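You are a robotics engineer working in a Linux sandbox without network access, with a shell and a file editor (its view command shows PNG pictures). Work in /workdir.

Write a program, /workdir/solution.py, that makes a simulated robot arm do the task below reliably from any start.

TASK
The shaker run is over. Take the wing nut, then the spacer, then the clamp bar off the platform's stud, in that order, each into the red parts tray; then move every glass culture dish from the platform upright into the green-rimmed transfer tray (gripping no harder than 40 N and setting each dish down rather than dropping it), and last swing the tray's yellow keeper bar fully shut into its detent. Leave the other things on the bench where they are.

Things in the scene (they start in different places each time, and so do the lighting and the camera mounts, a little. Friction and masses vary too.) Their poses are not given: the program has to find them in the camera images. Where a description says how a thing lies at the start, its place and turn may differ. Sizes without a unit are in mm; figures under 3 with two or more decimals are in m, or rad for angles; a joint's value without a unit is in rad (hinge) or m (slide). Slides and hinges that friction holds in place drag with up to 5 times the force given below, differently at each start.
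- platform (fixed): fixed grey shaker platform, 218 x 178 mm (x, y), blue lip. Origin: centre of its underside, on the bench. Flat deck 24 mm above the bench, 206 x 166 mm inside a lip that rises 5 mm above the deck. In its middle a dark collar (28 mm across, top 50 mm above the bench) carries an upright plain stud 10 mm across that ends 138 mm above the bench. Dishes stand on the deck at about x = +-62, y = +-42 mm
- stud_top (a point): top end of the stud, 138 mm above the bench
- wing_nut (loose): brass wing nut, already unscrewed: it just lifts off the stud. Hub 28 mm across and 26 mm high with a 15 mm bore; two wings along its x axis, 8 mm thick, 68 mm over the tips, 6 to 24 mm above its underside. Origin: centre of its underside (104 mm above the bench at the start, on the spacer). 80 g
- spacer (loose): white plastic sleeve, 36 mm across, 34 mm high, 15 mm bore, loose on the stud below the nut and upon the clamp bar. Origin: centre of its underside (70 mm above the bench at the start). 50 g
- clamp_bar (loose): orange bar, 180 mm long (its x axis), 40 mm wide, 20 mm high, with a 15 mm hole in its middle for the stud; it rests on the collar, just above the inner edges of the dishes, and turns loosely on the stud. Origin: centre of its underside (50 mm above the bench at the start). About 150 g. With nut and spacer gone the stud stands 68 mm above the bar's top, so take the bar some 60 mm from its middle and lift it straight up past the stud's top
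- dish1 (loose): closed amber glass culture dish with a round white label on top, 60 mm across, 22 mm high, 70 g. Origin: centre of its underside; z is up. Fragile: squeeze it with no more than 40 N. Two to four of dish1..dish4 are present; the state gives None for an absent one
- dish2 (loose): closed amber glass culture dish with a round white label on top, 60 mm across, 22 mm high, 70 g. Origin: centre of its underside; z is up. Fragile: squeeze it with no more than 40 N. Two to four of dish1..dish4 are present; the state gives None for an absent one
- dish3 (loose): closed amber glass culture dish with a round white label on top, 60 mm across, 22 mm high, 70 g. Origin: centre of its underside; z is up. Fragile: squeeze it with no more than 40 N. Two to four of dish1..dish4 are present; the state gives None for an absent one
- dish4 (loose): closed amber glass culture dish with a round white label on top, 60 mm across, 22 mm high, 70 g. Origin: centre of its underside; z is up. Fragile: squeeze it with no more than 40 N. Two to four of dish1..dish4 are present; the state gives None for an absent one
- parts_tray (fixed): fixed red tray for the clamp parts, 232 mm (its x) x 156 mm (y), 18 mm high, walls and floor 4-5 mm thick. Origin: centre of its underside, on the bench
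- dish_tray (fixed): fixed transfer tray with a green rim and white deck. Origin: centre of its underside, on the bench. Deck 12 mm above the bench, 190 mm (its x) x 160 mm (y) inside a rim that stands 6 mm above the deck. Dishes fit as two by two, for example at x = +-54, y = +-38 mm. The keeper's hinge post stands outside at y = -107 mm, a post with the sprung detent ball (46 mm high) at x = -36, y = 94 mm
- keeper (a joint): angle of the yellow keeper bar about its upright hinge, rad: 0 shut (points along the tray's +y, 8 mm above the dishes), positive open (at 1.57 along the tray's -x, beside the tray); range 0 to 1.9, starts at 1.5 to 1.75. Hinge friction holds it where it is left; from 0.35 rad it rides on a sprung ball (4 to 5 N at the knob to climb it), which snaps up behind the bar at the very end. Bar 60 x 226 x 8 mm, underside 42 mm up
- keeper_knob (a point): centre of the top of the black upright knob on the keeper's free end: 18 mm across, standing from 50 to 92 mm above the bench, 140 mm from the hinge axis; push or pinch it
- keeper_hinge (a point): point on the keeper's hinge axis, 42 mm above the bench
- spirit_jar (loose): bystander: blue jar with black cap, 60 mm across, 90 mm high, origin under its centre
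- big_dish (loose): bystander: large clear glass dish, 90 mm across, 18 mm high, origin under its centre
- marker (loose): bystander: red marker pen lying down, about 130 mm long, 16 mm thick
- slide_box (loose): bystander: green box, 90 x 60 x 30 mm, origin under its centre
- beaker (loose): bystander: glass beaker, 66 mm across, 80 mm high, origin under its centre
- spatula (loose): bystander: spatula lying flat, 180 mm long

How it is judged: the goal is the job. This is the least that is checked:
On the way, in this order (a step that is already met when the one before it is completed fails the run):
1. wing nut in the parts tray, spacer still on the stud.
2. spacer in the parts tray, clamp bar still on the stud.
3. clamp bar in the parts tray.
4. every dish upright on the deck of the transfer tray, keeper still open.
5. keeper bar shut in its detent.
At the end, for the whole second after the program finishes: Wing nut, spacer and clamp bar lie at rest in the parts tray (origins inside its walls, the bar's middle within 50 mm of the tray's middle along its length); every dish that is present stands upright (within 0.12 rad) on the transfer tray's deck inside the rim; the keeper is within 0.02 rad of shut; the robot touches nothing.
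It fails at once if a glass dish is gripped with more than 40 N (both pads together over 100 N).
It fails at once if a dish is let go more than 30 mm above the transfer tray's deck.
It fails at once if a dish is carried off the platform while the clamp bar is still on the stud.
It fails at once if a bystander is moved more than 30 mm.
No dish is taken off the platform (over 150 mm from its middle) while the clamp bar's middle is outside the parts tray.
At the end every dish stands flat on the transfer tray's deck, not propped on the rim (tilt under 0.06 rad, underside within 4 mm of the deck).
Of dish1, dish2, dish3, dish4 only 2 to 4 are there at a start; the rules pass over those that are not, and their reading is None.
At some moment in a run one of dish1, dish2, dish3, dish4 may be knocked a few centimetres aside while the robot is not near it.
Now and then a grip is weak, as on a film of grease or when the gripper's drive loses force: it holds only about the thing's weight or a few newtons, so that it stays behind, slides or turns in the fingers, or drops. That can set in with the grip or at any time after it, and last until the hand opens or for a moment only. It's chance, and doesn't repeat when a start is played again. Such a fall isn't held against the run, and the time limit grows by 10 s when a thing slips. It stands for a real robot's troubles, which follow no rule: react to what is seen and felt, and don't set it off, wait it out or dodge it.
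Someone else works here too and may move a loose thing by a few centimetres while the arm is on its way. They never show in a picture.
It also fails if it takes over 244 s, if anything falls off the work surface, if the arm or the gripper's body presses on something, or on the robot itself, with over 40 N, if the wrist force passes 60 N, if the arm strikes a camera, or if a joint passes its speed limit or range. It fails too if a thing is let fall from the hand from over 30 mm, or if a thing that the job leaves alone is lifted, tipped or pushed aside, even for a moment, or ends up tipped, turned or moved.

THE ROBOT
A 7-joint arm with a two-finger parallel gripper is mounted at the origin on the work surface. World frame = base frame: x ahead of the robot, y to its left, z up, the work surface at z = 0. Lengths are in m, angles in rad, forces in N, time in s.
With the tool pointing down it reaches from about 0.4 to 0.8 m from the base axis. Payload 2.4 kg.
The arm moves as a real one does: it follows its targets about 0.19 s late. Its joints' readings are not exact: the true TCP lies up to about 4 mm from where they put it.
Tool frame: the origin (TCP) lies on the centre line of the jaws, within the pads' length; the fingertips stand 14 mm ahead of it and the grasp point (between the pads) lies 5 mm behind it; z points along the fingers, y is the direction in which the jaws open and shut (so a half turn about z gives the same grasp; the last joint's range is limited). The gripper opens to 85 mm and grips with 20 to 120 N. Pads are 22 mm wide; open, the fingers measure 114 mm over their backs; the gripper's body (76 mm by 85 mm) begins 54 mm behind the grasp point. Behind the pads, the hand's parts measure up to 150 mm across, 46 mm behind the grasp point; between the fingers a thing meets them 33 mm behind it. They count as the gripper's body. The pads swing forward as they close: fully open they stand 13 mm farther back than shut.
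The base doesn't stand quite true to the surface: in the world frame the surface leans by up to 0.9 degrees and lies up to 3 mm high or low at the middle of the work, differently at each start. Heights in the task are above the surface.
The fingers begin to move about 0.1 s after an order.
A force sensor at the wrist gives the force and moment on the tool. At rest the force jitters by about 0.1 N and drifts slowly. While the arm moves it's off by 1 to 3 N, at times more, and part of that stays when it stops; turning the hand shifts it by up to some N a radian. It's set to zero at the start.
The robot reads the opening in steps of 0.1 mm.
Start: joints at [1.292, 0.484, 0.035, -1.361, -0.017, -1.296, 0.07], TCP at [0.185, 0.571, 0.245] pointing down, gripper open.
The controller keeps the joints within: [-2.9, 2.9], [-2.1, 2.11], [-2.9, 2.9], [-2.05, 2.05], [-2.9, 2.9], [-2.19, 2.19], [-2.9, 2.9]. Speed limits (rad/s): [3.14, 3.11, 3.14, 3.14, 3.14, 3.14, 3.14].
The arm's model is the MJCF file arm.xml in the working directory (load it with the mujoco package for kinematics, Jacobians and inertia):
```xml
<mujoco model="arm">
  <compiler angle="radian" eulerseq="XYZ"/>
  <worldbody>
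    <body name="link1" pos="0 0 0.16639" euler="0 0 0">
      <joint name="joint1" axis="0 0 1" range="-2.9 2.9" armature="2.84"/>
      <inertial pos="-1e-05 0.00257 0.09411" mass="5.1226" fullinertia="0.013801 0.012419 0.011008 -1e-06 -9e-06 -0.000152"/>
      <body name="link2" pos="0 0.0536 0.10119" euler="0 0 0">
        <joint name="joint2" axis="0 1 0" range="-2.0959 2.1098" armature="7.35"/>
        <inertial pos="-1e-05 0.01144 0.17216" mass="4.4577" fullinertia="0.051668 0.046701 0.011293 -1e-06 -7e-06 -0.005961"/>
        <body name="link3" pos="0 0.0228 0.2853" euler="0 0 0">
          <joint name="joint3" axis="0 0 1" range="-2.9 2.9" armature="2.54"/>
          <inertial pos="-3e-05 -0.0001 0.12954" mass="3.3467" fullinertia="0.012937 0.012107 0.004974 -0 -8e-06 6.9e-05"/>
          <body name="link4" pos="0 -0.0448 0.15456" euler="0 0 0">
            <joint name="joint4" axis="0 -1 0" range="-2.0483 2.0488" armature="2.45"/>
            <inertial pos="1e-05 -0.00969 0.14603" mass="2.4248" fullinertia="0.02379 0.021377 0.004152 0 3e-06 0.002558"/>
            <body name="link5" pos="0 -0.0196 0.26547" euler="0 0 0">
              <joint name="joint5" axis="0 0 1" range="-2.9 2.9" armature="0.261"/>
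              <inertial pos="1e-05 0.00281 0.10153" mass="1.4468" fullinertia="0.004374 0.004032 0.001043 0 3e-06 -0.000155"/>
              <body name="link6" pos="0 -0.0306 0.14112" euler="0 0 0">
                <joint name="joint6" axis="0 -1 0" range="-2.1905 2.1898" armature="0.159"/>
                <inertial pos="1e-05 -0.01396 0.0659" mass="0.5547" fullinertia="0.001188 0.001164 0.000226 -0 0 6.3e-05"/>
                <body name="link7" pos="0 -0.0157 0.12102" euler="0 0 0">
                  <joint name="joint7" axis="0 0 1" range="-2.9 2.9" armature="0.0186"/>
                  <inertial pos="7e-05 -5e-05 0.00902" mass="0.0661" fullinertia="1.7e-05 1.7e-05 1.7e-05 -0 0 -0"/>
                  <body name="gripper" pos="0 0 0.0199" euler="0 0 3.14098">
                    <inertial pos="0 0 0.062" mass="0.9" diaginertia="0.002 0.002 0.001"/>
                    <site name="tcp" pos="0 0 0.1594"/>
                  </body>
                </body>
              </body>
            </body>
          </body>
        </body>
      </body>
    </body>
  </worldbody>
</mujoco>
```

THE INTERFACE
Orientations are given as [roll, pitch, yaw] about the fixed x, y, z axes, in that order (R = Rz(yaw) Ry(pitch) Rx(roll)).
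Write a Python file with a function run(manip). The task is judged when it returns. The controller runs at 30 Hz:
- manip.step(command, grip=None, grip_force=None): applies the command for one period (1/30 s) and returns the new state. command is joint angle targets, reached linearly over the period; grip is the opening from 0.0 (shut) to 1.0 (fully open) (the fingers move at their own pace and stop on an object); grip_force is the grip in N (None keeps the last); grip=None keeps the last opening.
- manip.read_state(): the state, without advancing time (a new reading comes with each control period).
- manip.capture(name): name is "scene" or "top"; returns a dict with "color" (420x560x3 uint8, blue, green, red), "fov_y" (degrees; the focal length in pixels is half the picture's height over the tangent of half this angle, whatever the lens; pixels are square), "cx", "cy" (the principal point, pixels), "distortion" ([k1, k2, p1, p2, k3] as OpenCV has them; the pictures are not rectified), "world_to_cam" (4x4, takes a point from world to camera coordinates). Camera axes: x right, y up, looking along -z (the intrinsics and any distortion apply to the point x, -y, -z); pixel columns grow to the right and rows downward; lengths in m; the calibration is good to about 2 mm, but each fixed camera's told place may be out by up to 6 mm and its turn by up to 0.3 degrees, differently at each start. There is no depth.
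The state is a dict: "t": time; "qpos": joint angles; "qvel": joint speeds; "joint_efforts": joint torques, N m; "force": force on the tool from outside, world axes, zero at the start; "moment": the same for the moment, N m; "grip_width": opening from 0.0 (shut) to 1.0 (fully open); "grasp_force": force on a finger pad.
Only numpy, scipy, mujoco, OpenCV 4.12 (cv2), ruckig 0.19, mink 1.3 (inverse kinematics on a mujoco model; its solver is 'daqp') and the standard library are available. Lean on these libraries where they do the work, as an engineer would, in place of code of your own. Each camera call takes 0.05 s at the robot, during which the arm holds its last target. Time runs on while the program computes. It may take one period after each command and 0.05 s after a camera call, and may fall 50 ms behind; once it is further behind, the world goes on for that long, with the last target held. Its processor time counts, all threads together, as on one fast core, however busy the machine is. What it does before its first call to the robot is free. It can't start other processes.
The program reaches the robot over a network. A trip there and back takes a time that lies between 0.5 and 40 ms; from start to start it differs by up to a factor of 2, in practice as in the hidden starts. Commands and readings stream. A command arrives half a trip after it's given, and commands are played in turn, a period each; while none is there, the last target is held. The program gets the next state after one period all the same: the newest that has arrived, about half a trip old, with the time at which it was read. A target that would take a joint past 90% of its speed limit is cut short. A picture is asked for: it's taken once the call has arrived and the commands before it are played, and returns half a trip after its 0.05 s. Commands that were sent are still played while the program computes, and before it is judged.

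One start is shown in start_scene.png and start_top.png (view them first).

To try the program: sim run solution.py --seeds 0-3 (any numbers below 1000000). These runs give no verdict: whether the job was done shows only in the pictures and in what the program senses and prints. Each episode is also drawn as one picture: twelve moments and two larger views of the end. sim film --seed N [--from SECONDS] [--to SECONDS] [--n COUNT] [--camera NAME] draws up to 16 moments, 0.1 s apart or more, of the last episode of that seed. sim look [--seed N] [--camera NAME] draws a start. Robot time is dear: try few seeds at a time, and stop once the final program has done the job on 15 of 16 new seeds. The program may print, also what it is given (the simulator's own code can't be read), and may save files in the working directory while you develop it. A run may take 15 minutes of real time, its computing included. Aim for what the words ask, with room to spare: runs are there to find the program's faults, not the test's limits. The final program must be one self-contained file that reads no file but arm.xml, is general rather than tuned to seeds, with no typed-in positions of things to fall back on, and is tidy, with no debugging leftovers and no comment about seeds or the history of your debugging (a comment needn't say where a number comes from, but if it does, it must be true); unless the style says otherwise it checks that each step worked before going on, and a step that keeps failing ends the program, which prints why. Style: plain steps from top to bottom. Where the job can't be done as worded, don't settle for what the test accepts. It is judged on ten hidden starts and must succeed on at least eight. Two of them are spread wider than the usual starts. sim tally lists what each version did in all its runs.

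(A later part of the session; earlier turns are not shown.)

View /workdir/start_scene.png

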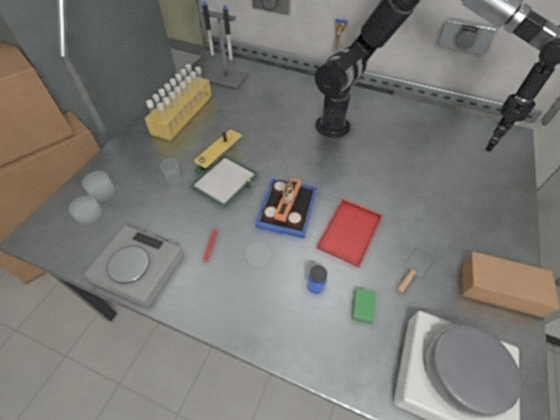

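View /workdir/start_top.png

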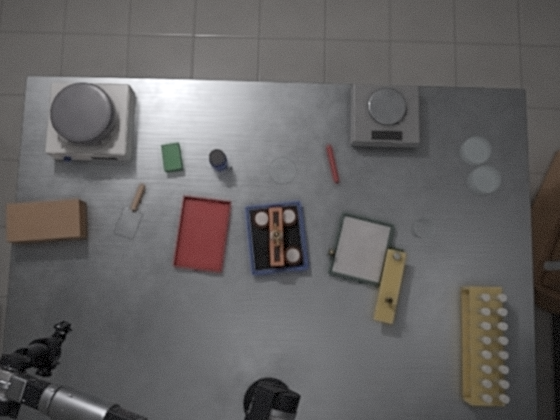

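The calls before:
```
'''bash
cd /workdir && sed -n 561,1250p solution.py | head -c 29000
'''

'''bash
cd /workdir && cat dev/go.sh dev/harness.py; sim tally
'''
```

```text
    return yaw - excess + wrap(excess, period)


def roomiest(options, room, enough):
    """The first option with enough room, else the one with most; and its room."""
    best = None, -np.inf
    for option in options:
        value = room(option)
        if value >= enough:
            return option, value
        if value > best[1]:
            best = option, value
    return best


def plan_grasp(thing, points, room_after=None):
    """Hand pose, opening and resulting load for taking a thing: upright and deep if there's room.

    `room_after(load, pose)` tells how much room a grasp leaves where the thing is to go.
    """
    kind = thing.kind
    yaws = [thing.pose[2]] if kind.length > kind.width else np.radians(np.arange(0, 180, 7.5))
    yaws = sorted((easy_yaw(thing.xy, yaw) for yaw in yaws), key=abs)
    offsets, drops = [0], np.arange(kind.grip_height, kind.height + 0.005, 0.004)
    if kind is BAR:
        offsets = BAR_GRIPS if thing.on_stud else [0, 0.02, -0.02, 0.04, -0.04, 0.06, -0.06]
    elif thing.on_stud:
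        # The stud runs between the fingers and must stop short of the palm.
        drops = [max(kind.grip_height, STUD_TOP + 0.004 - PALM - thing.z)]
        points = points[distance(points, thing.xy) > 2 * STUD_RADIUS]
    options = []
    for drop, tilt, slack, yaw, offset in product(
            drops, (0, 0.2, -0.2, 0.35, -0.35), (0.020, 0.012), yaws, offsets):
        pose = np.array([*(thing.xy - turn(yaw) @ (offset, 0)), thing.z + drop, yaw, tilt])
        options.append((pose, kind.width + slack, Load(kind, offset, drop)))

    def room(option):
        pose, opening, load = option
        if not reachable(pose):
            return -np.inf
        value = clearance(points, pose, hand_boxes(opening, kind.width))
        if room_after and value > -0.004:
            value = min(value, room_after(load, pose))
        return value

    grasp, best_room = roomiest(options, room, 0.007)
    if best_room <= -0.004:
        raise Setback(f"there is no room to take the {kind.name}")
    return grasp


def plan_release(spots, yaws, z, tilt, load, points):
    """Hand pose that sets the load down on the first of the spots that has room; and that room."""
    options = []
    for spot, yaw in product(spots, yaws):
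        xy = spot - turn(yaw) @ (load.offset, 0)
        options.append(np.array([*xy, z + load.drop, easy_yaw(xy, yaw, 2 * np.pi), tilt]))
    boxes = hand_boxes(load.kind.width + 0.012, load.kind.width)

    def room(pose):
        return clearance(points, pose, boxes, load) if reachable(pose) else -np.inf

    return roomiest(options, room, 0.007)


def plan_carry(start, goal, load, points):
    """The lowest level route with room to spare, so that a thing that slips cannot fall far."""
    share = np.linspace(0, 1, 31)[:, None]
    along = goal[:2] - start[:2]
    sideways = np.append(turn(np.pi / 2) @ along / (np.linalg.norm(along) + 0.01), (0, 0, 0))
    boxes = hand_boxes(load.kind.width)

    def level_route(z, bow):
        route = start + share * (goal - start) + bow * np.sin(np.pi * share) * sideways
        route[:, 2] = z
        return route

    lowest = max(start[2], 0.055 + load.drop, 0.035 + load.overhang)
    heights = np.arange(lowest, TRAVEL_HEIGHT, 0.02)
    for z, bow in product(heights, (0, 0.04, -0.04, 0.08, -0.08)):
        route = level_route(z, bow)
        if (all((bow == 0 or reachable(pose)) and clearance(points, pose, boxes, load) > 0.012
                for pose in route[2:]) and clearance(points, route[1], boxes, load) > 0.003):
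            return route
    return level_route(max(lowest, TRAVEL_HEIGHT), 0)


# ---------------------------------------------------------------- the arm

class Correction:
    """Hand coordinates minus picture coordinates: per axis, a plane through the measurements."""
    SPREAD = np.array([[0.010, 0.006, 0.006], [0.010, 0.006, 0.006], [0.006, 0.012, 0.012]])

    def __init__(self, middle):
        self.middle = middle
        self.information = np.array([np.diag(s ** -2.0) for s in self.SPREAD])
        self.evidence = np.zeros((3, 3))

    def add(self, xy, axis, value, error):
        terms = np.append(1, xy[:2] - self.middle)
        self.information[axis] += np.outer(terms, terms) / error ** 2
        self.evidence[axis] += terms * value / error ** 2

    def __call__(self, xy):
        planes = np.linalg.solve(self.information, self.evidence[..., None])[..., 0]
        return np.append(planes @ np.append(1, xy[:2] - self.middle), (0, 0))


class Arm:
    """Smooth guarded moves of the hand. Goals are in picture coordinates."""

    def __init__(self, manip):
        self.manip = manip
        self.model = mujoco.MjModel.from_xml_path("arm.xml")
        self.data = mujoco.MjData(self.model)
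        self.ik = mink.Configuration(self.model)
        self.hand_task = mink.FrameTask("tcp", "site", position_cost=200, orientation_cost=100)
        self.elbow_task = mink.PostureTask(self.model, cost=[1, 0, 0, 0, 0, 0, 0])
        self.limits = [mink.ConfigurationLimit(self.model, min_distance_from_limits=0.03),
                       mink.VelocityLimit(self.model, {f"joint{i}": 2.5 for i in range(1, 8)})]
        self.state = manip.read_state()
        self.ik.update(self.state["qpos"])
        position = self.position()
        frame = self.data.site_xmat[0].reshape(3, 3)
        self.target = np.array([*position, np.arctan2(frame[1, 0], frame[0, 0]), 0])
        self.opening, self.grip_force = FULL_OPENING, 40
        self.correction = Correction(np.zeros(2))

    def position(self):
        """The TCP as the joints' readings put it."""
        self.data.qpos[:] = self.state["qpos"]
        mujoco.mj_kinematics(self.model, self.data)
        return self.data.site_xpos[0].copy()

    @property
    def pose(self):
        return self.target - self.correction(self.target)

    @property
    def width(self):
        return self.state["grip_width"] * FULL_OPENING

    @property
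    def force(self):
        return np.asarray(self.state["force"])

    def step(self):
        # With the elbow swung out the hand comes nearer to the base.
        x, y = self.target[:2]
        swing = np.interp(np.hypot(x, y), (0.38, 0.62), (0.68, 0.05))
        self.elbow_task.set_target(np.array([np.arctan2(y, x) + swing, 0, 0, 0, 0, 0, 0]))
        self.hand_task.set_target(mink.SE3.from_rotation_and_translation(
            mink.SO3.from_matrix(attitude(self.target)), self.target[:3]))
        speeds = mink.solve_ik(self.ik, [self.hand_task, self.elbow_task], PERIOD, "daqp",
                               damping=1.0, limits=self.limits)
        self.ik.integrate_inplace(speeds, PERIOD)
        if np.linalg.norm(self.hand_task.compute_error(self.ik)[:3]) > 0.02:
            raise GiveUp("the arm cannot reach where it has to go")
        self.state = self.manip.step(self.ik.q, self.opening / FULL_OPENING, self.grip_force)

    def wait(self, seconds):
        """Hold still; returns the force felt at the end."""
        forces = []
        for _ in range(round(seconds / PERIOD)):
            self.step()
            forces.append(self.force)
        return np.mean(forces[-4:], 0)

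    def move(self, poses, speed=FAST, until=None, press=None):
        """Go through one pose or several. Returns True if `until` stopped the move.

        With `press`, the hand rides above its path as far as it takes to feel no more upward force.
        """
        path = np.array([self.target] + [p + self.correction(p) for p in np.atleast_2d(poses)])
        paced = np.column_stack([path[:, :3], 0.33 * twist(path), 0.4 * path[:, 4]])
        lengths = np.linalg.norm(np.diff(paced, axis=0), axis=1)
        marks = np.append(0, np.cumsum(lengths + 1e-9))
        wanted, profile = ruckig.InputParameter(1), ruckig.Trajectory(1)
        wanted.target_position = [marks[-1]]
        wanted.max_velocity, wanted.max_acceleration, wanted.max_jerk = [speed], [1.2], [8.0]
        ruckig.Ruckig(1).calculate(wanted, profile)
        lift = 0.0
        # The arm runs late, so a watched move is watched for a little longer.
        for t in np.arange(PERIOD, profile.duration + PERIOD + (0.2 if until else 0), PERIOD):
            along = profile.at_time(min(t, profile.duration))[0][0]
            self.target = np.array([np.interp(along, marks, column) for column in path.T])
            if press is not None:
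                lift = max(0.0, lift + 3e-4 * (self.force[2] - press) * PERIOD)
                self.target[2] += lift
            self.step()
            if until and until():
                return True
        return False

    def fly(self, pose):
        """A move high over the bench, bowed upwards where the elbow could not fold far enough."""
        route = np.linspace(self.pose, pose, 13)[1:]
        for step in route[:-1]:
            x, y, z = wrist(step)
            step[2] += max(0, SHOULDER + np.sqrt(max(0, 0.44 ** 2 - x ** 2 - y ** 2)) - z)
        self.move(route)

    def move_to_height(self, z, speed=FAST, until=None):
        pose = self.pose
        pose[2] = z
        return self.move(pose, speed, until)

    def yield_to_contact(self):
        """Take the target back to where the hand has come to a stop."""
        self.target[:3] = self.position()
        self.wait(0.3)

    def pushed(self, free_force, limit):
        """A test for `until`: the force has changed by more than a limit."""
        return lambda: np.linalg.norm(self.force - free_force) > limit

    def lower_until_touch(self, z, speed, free_force, limit=3.5):
        """Go down to z at most. Returns True if the hand, or what it holds, met something."""
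        touched = self.move_to_height(z, speed, lambda: self.force[2] - free_force[2] > limit)
        if touched:
            self.yield_to_contact()
        return touched

    def set_opening(self, opening):
        self.opening = opening
        for _ in range(30):
            self.step()
            if abs(self.width - opening) < 0.001:
                break

    def close_until(self, speed, felt):
        """Narrow the jaws steadily; returns False if they shut without `felt` coming true."""
        self.opening = self.width
        while self.opening > 0:
            self.opening = max(0.0, self.opening - speed * PERIOD)
            self.step()
            if felt():
                return True
        return False

    def loosen(self):
        """Ease the jaws apart until the load can turn between the pads."""
        for step in range(120):
            if self.state["grasp_force"] < 12:
                break
            self.opening = self.width if step == 0 else self.opening + 0.0008 * PERIOD
            self.step()

    def stand_back(self):
        """Go to where the cameras can see the whole bench."""
        if self.pose[2] < TRAVEL_HEIGHT - 0.005:
            self.move_to_height(TRAVEL_HEIGHT)
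        self.fly(LOOK_POSE - self.correction(LOOK_POSE))
        self.wait(0.3)


# ---------------------------------------------------------------- feeling the stud

def feel_sideways(arm, thickness):
    """Close slowly on something fixed; returns the shift that centres the jaws on it."""
    across = turn(arm.target[3]) @ (0, 1)
    opening = arm.opening
    free_force = arm.wait(0.5)

    def push():
        return (arm.force - free_force)[:2] @ across

    arm.grip_force = 20
    if not arm.close_until(0.025, lambda: abs(push()) > 2 or arm.state["grasp_force"] > 3):
        arm.set_opening(opening)
        raise Setback("the fingers did not find the stud")
    shift = np.clip(push() / 1.5, -1, 1) * max(0, arm.width - thickness) / 2 * across
    shift += arm.position()[:2] - arm.target[:2]
    arm.set_opening(opening)
    return shift


def feel_stud(arm, bench):
    """Measure where the hand finds the stud, against where the picture has it."""
    stud = bench.platform[:2]
    xy = stud + bench.scene_shift / 2
    yaw = easy_yaw(xy, bench.wing_angle())
    arm.opening = 0.075
    arm.fly([*xy, TRAVEL_HEIGHT - 0.02, yaw, 0])

    # Across the nut's hub, which gives way until its bore meets the stud.
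    if arm.lower_until_touch(0.127, 1.3 * CAREFUL, arm.wait(0.4)):
        raise Setback("the hand met something beside the nut")
    xy = xy + feel_sideways(arm, NUT.width - 0.005)

    # Down on the stud's top.
    arm.move([*xy, STUD_TOP + TIP + 0.014, yaw, 0])
    arm.set_opening(0)
    if not arm.lower_until_touch(STUD_TOP + TIP - 0.014, TOUCH, arm.wait(0.2)):
        raise Setback("the fingertips did not find the stud's top")
    z = arm.pose[2]

    # Both ways across the stub that stands above the nut.
    arm.move([*xy, z + 0.004, yaw, 0])
    for heading, opening in ((easy_yaw(xy, yaw + np.pi / 2), 0.044), (yaw, 0.026)):
        arm.opening = opening
        arm.move([*xy, z + 0.004, heading, 0])
        if arm.lower_until_touch(z - 0.006, CAREFUL, arm.wait(0.2), limit=6):
            raise Setback("the fingers landed on the nut beside the stud")
        xy = xy + feel_sideways(arm, 2 * STUD_RADIUS)
        arm.move([*xy, z + 0.004, heading, 0])

    arm.correction = Correction(stud)
    for axis, value in enumerate([*(xy - stud), z - TIP - STUD_TOP]):
        arm.correction.add(stud, axis, value, 0.0007)


# ---------------------------------------------------------------- moving one thing

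def feel_height(arm, bench, thing, points):
    """A thing that fell may rest on others: find its height with the shut fingertips."""
    floor, assumed_top = thing.z, thing.top
    beneath = points[cdist(points[:, :2], thing.points()[:, :2]).min(1) < 0.004, 2]
    if thing.kind is DISH:
        beneath = points[distance(points, thing.xy) < 0.024, 2]
    elif floor == PLATFORM_DECK:
        beneath = np.append(beneath, PLATFORM_DECK + DISH.height)    # it may hide a dish
    if beneath.max(initial=0) < floor + 0.007:
        return
    thing.z = min(beneath.max(), 0.070)
    pose = plan_grasp(thing, points)[0]
    arm.opening = 0
    arm.fly([*pose[:2], TRAVEL_HEIGHT, *pose[3:]])
    arm.move_to_height(thing.top + TIP + 0.035, 0.15)
    arm.lower_until_touch(assumed_top + TIP - 0.003, CAREFUL, arm.wait(0.35))
    thing.z = max(floor, arm.pose[2] - TIP - thing.kind.height - 0.002)
    thing.pose[:2] = bench.parallax(thing.xy, assumed_top, thing.top)
    arm.move_to_height(TRAVEL_HEIGHT)


def grip(arm, kind, opening):
    """Close on a thing, and again if the grip feels weak. Returns the width held."""
    for _ in range(3):
        arm.grip_force = kind.force
        arm.close_until(0.04, lambda: arm.state["grasp_force"] > 3)
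        arm.opening = 0
        arm.wait(0.4)
        held, firm = arm.width, arm.state["grasp_force"] > kind.force / 2
        if not (0.050 if kind is DISH else 0.015) < held < kind.width + 0.008:
            arm.set_opening(opening)
            raise Setback(f"the jaws shut to {held * 1000:.0f} mm on the {kind.name}")
        if firm:
            return held
        print(f"the grip on the {kind.name} is weak")
        arm.set_opening(opening)
    raise Setback(f"no firm grip on the {kind.name}")


def take(arm, bench, thing, others, room_after=None):
    """Grip a thing and lift it clear."""
    kind = thing.kind
    points = bench.obstacles(others)
    if not thing.on_stud:
        feel_height(arm, bench, thing, points)
    pose, opening, load = plan_grasp(thing, points, room_after)
    arm.opening = opening
    arm.fly([*pose[:2], TRAVEL_HEIGHT, *pose[3:]])
    arm.wait(0.2)
    if not thing.on_stud and bench.any_moved(
            [t for t in [thing, *others] if distance(t.xy, pose) < 0.11]):
        raise Setback(f"something moved while the hand went for the {kind.name}")

    arm.move_to_height(thing.top + tip_reach(opening) + 0.007, 0.2)
    free_force = arm.wait(0.35)
    if arm.lower_until_touch(pose[2], CAREFUL, free_force):
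        if arm.pose[2] > pose[2] + 0.003:
            raise Setback(f"the fingers landed on something by the {kind.name}")
        arm.move_to_height(arm.pose[2] + 0.003)
        load.drop = arm.pose[2] - thing.z
    held = grip(arm, kind, opening)

    def trouble():
        return (arm.width < held - 0.008 or arm.state["grasp_force"] < kind.force / 3
                or free_force[2] - arm.force[2] > 12)

    clear = STUD_TOP + 0.012 if thing.on_stud else thing.z + 0.035
    if arm.move_to_height(clear + load.drop, 0.07, trouble):
        arm.yield_to_contact()
        if arm.width > held / 2:
            arm.lower_until_touch(thing.z + load.drop, CAREFUL, free_force, limit=12)
        arm.set_opening(opening)
        raise Setback(f"the {kind.name} slipped or caught on the way up")
    return load


def carry(arm, goal, load, points):
    """Bring the load above a release pose; if it bumps into something, go over the top."""
    route = plan_carry(arm.pose, goal, load, points)
    arm.move(route[0], CARRY)
    if arm.move(route, CARRY, arm.pushed(arm.force, 15)):
        arm.yield_to_contact()
        arm.move_to_height(TRAVEL_HEIGHT + 0.03, 0.1)
        arm.move([*goal[:2], TRAVEL_HEIGHT + 0.03, *goal[3:]], CARRY)


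def lay_flat(arm, goal, load, free_force):
    """The load has turned or slid in the fingers and touches early: ease it down on its low end."""
    pivot = 0.010                        # the pads' contact, above the load's underside
    height = arm.pose[2] - goal[2] + pivot
    radius = max(np.hypot(load.overhang, pivot), height)
    angles = np.linspace(np.arcsin(height / radius), np.arcsin(pivot / radius), 20)
    towards_end = np.sign(load.offset) * turn(goal[3]) @ (1, 0)
    arc = np.tile(goal, (len(angles), 1))
    arc[:, :2] += radius * (1 - np.cos(angles))[:, None] * towards_end
    arc[:, 2] += radius * np.sin(angles) - pivot
    if distance(arc[0], arm.pose) > 0.005:
        arm.move_to_height(arc[0, 2] + 0.018, 0.1)
        arm.move(arc[0] + (0, 0, 0.018, 0, 0), 0.1)
        arm.lower_until_touch(arc[0, 2] - 0.002, CAREFUL, free_force)
    arm.loosen()
    if not arm.move(arc[1:], CAREFUL, arm.pushed(free_force, 28), press=free_force[2] + 8):
        arm.lower_until_touch(goal[2] - 0.003, TOUCH, free_force, limit=14)
    arm.opening = 0
    arm.yield_to_contact()


def set_down(arm, goal, load):
    """Lower the load until it rests. Returns how far above the goal that is."""
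    def check_held():
        if arm.width < 0.004:
            raise Setback(f"the {load.kind.name} slipped out of the hand")

    arm.move_to_height(min(arm.pose[2], goal[2] + max(0.028, 1.08 * load.overhang)), 0.15)
    free_force = arm.wait(0.35)
    check_held()
    # Nothing is felt if the grip is so weak that the fingers slide down past the resting load.
    touched = (load.kind is BAR and arm.lower_until_touch(goal[2] + 0.028, 1.3 * CAREFUL, free_force)
               or arm.lower_until_touch(goal[2] + 0.008, CAREFUL, free_force)
               or arm.lower_until_touch(goal[2] - 0.016, TOUCH, free_force))
    check_held()
    early = arm.pose[2] - goal[2]
    if early > 0.007:
        print(f"the {load.kind.name} touched {early * 1000:.0f} mm early")
        lay_flat(arm, goal, load, free_force)
    elif touched and early > -0.007:
        arm.correction.add(goal, 2, arm.target[2] - goal[2], 0.002)
    return arm.pose[2] - goal[2]


def let_go(arm):
    arm.set_opening(min(arm.width + 0.014, FULL_OPENING))
    arm.move_to_height(arm.pose[2] + 0.025, 0.1)


def look_again(arm, bench):
    arm.stand_back()
    bench.look()


# ---------------------------------------------------------------- the steps of the job

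def calibrate(arm, bench):
    for _ in range(3):
        try:
            return feel_stud(arm, bench)
        except Setback as setback:
            print(setback)
            look_again(arm, bench)
    raise GiveUp("could not feel where the stud is")


def in_parts_tray(bench, part):
    limits = (0.040, 0.060) if part.kind is BAR else (0.105, 0.067)
    return inside(bench.parts_tray, part.xy, *limits)


def plan_part_release(bench, load, hand):
    """Nut and spacer go along one side of the parts tray, which leaves the other for the bar."""
    tray, kind = bench.parts_tray, load.kind
    others = [part for part in bench.parts.values() if part.kind is not kind]
    if kind is BAR:
        spots = [(x, y) for y in (-0.026, 0.026, -0.032, 0.032, -0.016, 0.016, 0)
                 for x in (0, 0.008, -0.008)]
    else:
        side = -1 if others and to_local(tray, others[0].xy)[1] < 0 else 1
        spots = [(x, side * y) for y in (0.045, 0.033)
                 for x in (-0.02, 0.062, -0.062, 0, 0.075, -0.075, 0.03)]
    yaws = sorted(tray[2] + np.arange(0, 4, 1 if kind is SPACER else 2) * np.pi / 2,
                  key=lambda yaw: abs(wrap(yaw - hand[3], 2 * np.pi)))
    return plan_release(to_world(tray, spots), yaws, PARTS_FLOOR, hand[4], load,
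                        bench.obstacles(others))


def well_stowed(bench, part):
    """Wholly between the tray's walls and, if the bar is still to come, out of its way."""
    if not inside(bench.parts_tray, part.points(), 0.114, 0.076).all():
        return False
    return BAR in bench.parts or any(
        plan_part_release(bench, Load(BAR, offset, BAR.grip_height), LOOK_POSE)[1] > 0
        for offset in BAR_GRIPS)


def stow_part(arm, bench, kind):
    """Move one clamp part into the parts tray, from wherever it is."""
    def room_after(load, pose):
        goal, room = plan_part_release(bench, load, pose)
        # A part is set down by touch, so a tight place is poor but not ruled out.
        return -np.inf if goal is None else max(room + 0.005, room / 20)

    tidying = 0
    for attempt in count():
        part = bench.find_part(kind)
        if part and in_parts_tray(bench, part):
            tidying += 1
            if well_stowed(bench, part) or tidying > 2:
                return
        if attempt == TRIES:
            raise GiveUp(f"could not get the {kind.name} into the parts tray")
        try:
            if not part:
                raise Setback(f"the {kind.name} is not in the picture")
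            others = [p for p in bench.parts.values() if p is not part] + bench.find_dishes()
            if kind is not BAR and BAR not in bench.parts:
                others += filter(None, [bench.find_bar()])
            load = take(arm, bench, part, others, room_after)
            goal, _ = plan_part_release(bench, load, arm.pose)
            carry(arm, goal, load, bench.obstacles(others))
            set_down(arm, goal, load)
            let_go(arm)
        except Setback as setback:
            print(setback)
        look_again(arm, bench)


def on_tray_deck(bench, dish):
    return inside(bench.dish_tray, dish.xy, 0.0635, 0.0485)


def free_slots(bench, dishes):
    """Places on the transfer tray that these dishes leave free, the regular ones first."""
    slots = np.vstack([DISH_SLOTS + np.sign(DISH_SLOTS) * outwards
                       for outwards in ((0, 0), (0, 0.005), (0.009, 0.005))])
    return [slot for slot in to_world(bench.dish_tray, slots)
            if all(distance(slot, dish.xy) > 0.064 for dish in dishes)]


def next_dish(bench, dishes):
    """The waiting dish nearest the tray or, if no place is free, the one that is most in the way."""
    slots = to_world(bench.dish_tray, DISH_SLOTS)
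    waiting = [d for d in dishes if not on_tray_deck(bench, d)]
    if not waiting:
        raise Setback("not every dish can be made out in the picture")
    placed = [d for d in dishes if d not in waiting]
    for dish in (sorted(waiting, key=lambda d: distance(d.xy, bench.dish_tray))
                 + sorted(placed, key=lambda d: -distance(d.xy, slots).min())):
        if free_slots(bench, [d for d in dishes if d is not dish]):
            return dish
    raise Setback("no place is free on the transfer tray")


def put_dish(arm, bench, load, dishes):
    """Set the held dish down among the others. Returns its place, or None if that was taken."""
    tray = bench.dish_tray
    slots = free_slots(bench, dishes) or to_world(tray, DISH_SLOTS)
    points = bench.obstacles([*dishes, *bench.parts.values()])
    # The jaws have most room along the tray's length.
    yaws = sorted(tray[2] + np.radians(np.arange(0, 360, 15)),
                  key=lambda yaw: (round(abs(np.cos(yaw - tray[2])), 2),
                                   abs(wrap(yaw - arm.pose[3], 2 * np.pi))))
    goal, _ = plan_release(slots, yaws, TRAY_DECK, arm.pose[4], load, points)
    if goal is None:
        raise GiveUp("no place on the transfer tray is within reach")
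    carry(arm, goal, load, points)
    if bench.any_moved([d for d in dishes if distance(d.xy, goal) < 0.11]):
        return None
    return goal if set_down(arm, goal, load) < 0.016 else None


def move_dish(arm, bench, dishes):
    dish = next_dish(bench, dishes)
    dishes = [d for d in dishes if d is not dish]
    load = take(arm, bench, dish, [*dishes, *bench.parts.values()])
    for _ in range(3):
        goal = put_dish(arm, bench, load, dishes)
        if goal is not None:
            break
        print("the dish's place is no longer free")
        look_again(arm, bench)
        dishes = bench.find_dishes()
    else:
        raise GiveUp("found nowhere to set the dish down")
    let_go(arm)
    released_at = goal[:2] + arm.correction(goal)[:2]
    look_again(arm, bench)
    # Where the picture shows the dish tells how hand and picture differ over this tray.
    for dish in bench.find_dishes():
        if distance(dish.xy, goal) < 0.008:
            for axis in (0, 1):
                arm.correction.add(goal, axis, released_at[axis] - dish.xy[axis], 0.0015)


def transfer_dishes(arm, bench):
    """Move dishes until all of them stand on the transfer tray's deck."""
    total = max(2, len(bench.find_dishes()))
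    for attempt in count():
        dishes = bench.find_dishes()
        if (len(dishes) >= total and all(on_tray_deck(bench, d) for d in dishes)
                and bench.platform_is_bare()):
            return
        if attempt == total + TRIES:
            raise GiveUp("could not get every dish into the transfer tray")
        try:
            move_dish(arm, bench, dishes)
        except Setback as setback:
            print(setback)
            look_again(arm, bench)


def push_keeper(arm, bench):
    """Hold the knob loosely between the pads and swing it round until the bar meets its stop."""
    halfway = bench.keeper_pose(bench.dish_tray, bench.keeper / 2)
    flip = easy_yaw(halfway, halfway[2]) - halfway[2]
    height = 0.078

    def arc(first, last):
        bars = [bench.keeper_pose(bench.dish_tray, a) for a in np.linspace(first, last, 30)]
        return np.array([[*to_world(b, (KNOB_RADIUS, 0)), height, b[2] + flip, tilt] for b in bars])

    # Leaning the hand towards the hinge lets the fingers come nearer to the base.
    for lean in (0, 0.15, 0.3, 0.45):
        tilt = -lean * np.cos(flip)
        if all(reachable(pose) for pose in arc(bench.keeper, 0)):
            break

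    above = arc(bench.keeper, 0)[0]
    above[2] = TRAVEL_HEIGHT
    arm.opening, arm.grip_force = 0.040, 60
    arm.fly(above)
    arm.move_to_height(0.115, 0.2)
    if arm.lower_until_touch(height, 1.3 * CAREFUL, arm.wait(0.35)):
        raise Setback("the fingers landed on the keeper's knob")
    arm.set_opening(0.023)
    free_force = arm.wait(0.2)
    near = min(bench.keeper, 0.12)
    if not arm.move(arc(bench.keeper, near), 0.09, arm.pushed(free_force, 25)):
        arm.move(arc(near, -0.14), 0.022, arm.pushed(free_force, 17))
    arm.wait(0.2)
    arm.yield_to_contact()
    arm.set_opening(0.040)
    arm.move_to_height(0.12, 0.1)


def shut_keeper(arm, bench):
    for attempt in count():
        bench.keeper = bench.keeper_angle()
        if bench.keeper < 0.02:
            return
        if attempt == 3:
            raise GiveUp(f"the keeper still stands at {bench.keeper:.3f} rad")
        try:
            push_keeper(arm, bench)
        except Setback as setback:
            print(setback)
        look_again(arm, bench)


def run(manip):
    try:
        arm = Arm(manip)
        arm.stand_back()
        bench = Bench(manip)
        calibrate(arm, bench)

        stow_part(arm, bench, NUT)
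        stow_part(arm, bench, SPACER)
        stow_part(arm, bench, BAR)
        stowed = bench.top

        transfer_dishes(arm, bench)
        if bench.parts_tray_changed(since=stowed):       # a dish that fell may have hit a part
            for kind in (BAR, NUT, SPACER):
                stow_part(arm, bench, kind)

        shut_keeper(arm, bench)
        print("done")
    except GiveUp as reason:
        print(f"stopped: {reason}")
```

```text
#!/bin/bash
# go.sh seeds verbose [extra]
cd /workdir; (cat solution.py; echo "_VERB=$2"; cat dev/harness.py $3) > dev/traced.py; sim run dev/traced.py --seeds $1
# appended to solution.py for development runs: records pictures and signals
import pickle as _pk, time as _time
_run=run; _L=dict(steps=[],shots=[],marks=[])
class _Rec:
    def __init__(s,m): s.m=m; s.t=0
    def read_state(s): return s.m.read_state()
    def capture(s,n):
        c=s.m.capture(n); _L['shots'].append((s.t,n,c)); return c
    def step(s,*a):
        st=s.m.step(*a); s.t=st['t']; _L['steps'].append((st,a[0].copy(),a[1],a[2])); return st
def _fmt(x):
    if isinstance(x,Thing): return f'{x.kind.name}{x.pose.round(4)} z{x.z} {x.on_stud}'
    if isinstance(x,Load): return f'load {x.offset} {x.drop:.4f}'
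    if isinstance(x,Kind): return x.name
    if isinstance(x,(list,tuple)): return '['+', '.join(map(_fmt,x))+']'
    if isinstance(x,np.ndarray): return str(x.round(4)) if x.ndim<2 else 'route z=%.3f'%x[0,2]
    if isinstance(x,float): return '%.4f'%x
    return str(x)
def _trace(name,owner=None,show=True):
    f=getattr(owner,name) if owner else globals()[name]
    def g(*a,**k):
        t=_M.t; r=f(*a,**k); m=f'{t:.1f}-{_M.t:.1f} {name} {_fmt(r)}'; _L['marks'].append(m)
        if show and _VERB: print(m)
        return r
    setattr(owner,name,g) if owner else globals().__setitem__(name,g)
for _n in 'feel_sideways plan_grasp plan_release plan_carry set_down take push_keeper feel_height lay_flat'.split(): _trace(_n)
for _n in 'find_part keeper_angle any_moved'.split(): _trace(_n,Bench)
_trace('find_dishes',Bench,False)
_add=Correction.add
def _a(s,xy,axis,value,error):
    m=f'   corr axis{axis} {value*1000:.1f} pred {s(xy)[axis]*1000:.1f}'; _L['marks'].append(m); _add(s,xy,axis,value,error)
    if _VERB: print(m)
Correction.add=_a
_print=print
def print(*a):
    _print(*(() if str(a[0])[:1].isdigit() or str(a[0])[:1]==' ' else ('@%.1f'%_M.t,)),*a)
def run(manip):
    global _M
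    _M=_Rec(manip)
    try: _run(_M)
    finally:
        n='%06d'%(int(_time.time()*10)%1000000); _pk.dump(_L,open(f'/workdir/data/r{n}.pkl','wb')); _print('log',n)
version 1, dev/cap.py: 2 runs, on seeds 0-1; peak wrist force 0 N, highest fall 0 mm, largest shift of a thing to be left alone 0 mm
version 2, dev/cap.py: 50 runs, on seeds 0-19,300-329; peak wrist force 0 N, highest fall 0 mm, largest shift of a thing to be left alone 0 mm
version 3, dev/e1.py: 1 runs, on seeds 0; peak wrist force 25 N, highest fall 0 mm, largest shift of a thing to be left alone 0 mm
version 4, dev/traced.py: 1 runs, on seeds 0; peak wrist force 9 N, highest fall 0 mm, largest shift of a thing to be left alone 0 mm
version 5, dev/traced.py: 1 runs, on seeds 0; peak wrist force 12 N, highest fall 0 mm, largest shift of a thing to be left alone 0 mm
version 6, dev/traced.py: 1 runs, on seeds 0; peak wrist force 27 N, highest fall 0 mm, largest shift of a thing to be left alone 0 mm
version 7, dev/traced.py: 6 runs, on seeds 1-6; peak wrist force 24 N, highest fall 2 mm, largest shift of a thing to be left alone 0 mm
version 8, dev/traced.py: 1 runs, on seeds 5; peak wrist force 23 N, highest fall 110 mm, largest shift of a thing to be left alone 0 mm
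version 9, dev/traced.py: 2 runs, on seeds 2,4; peak wrist force 31 N, highest fall 81 mm, largest shift of a thing to be left alone 0 mm
version 10, dev/traced.py: 2 runs, on seeds 2,4; peak wrist force 33 N, highest fall 92 mm, largest shift of a thing to be left alone 0 mm
version 11, dev/traced.py: 1 runs, on seeds 4; peak wrist force 27 N, highest fall 26 mm, largest shift of a thing to be left alone 0 mm
version 12, dev/traced.py: 8 runs, on seeds 100-107; peak wrist force 25 N, highest fall 0 mm, largest shift of a thing to be left alone 0 mm
The program as it stands hasn't run.
```

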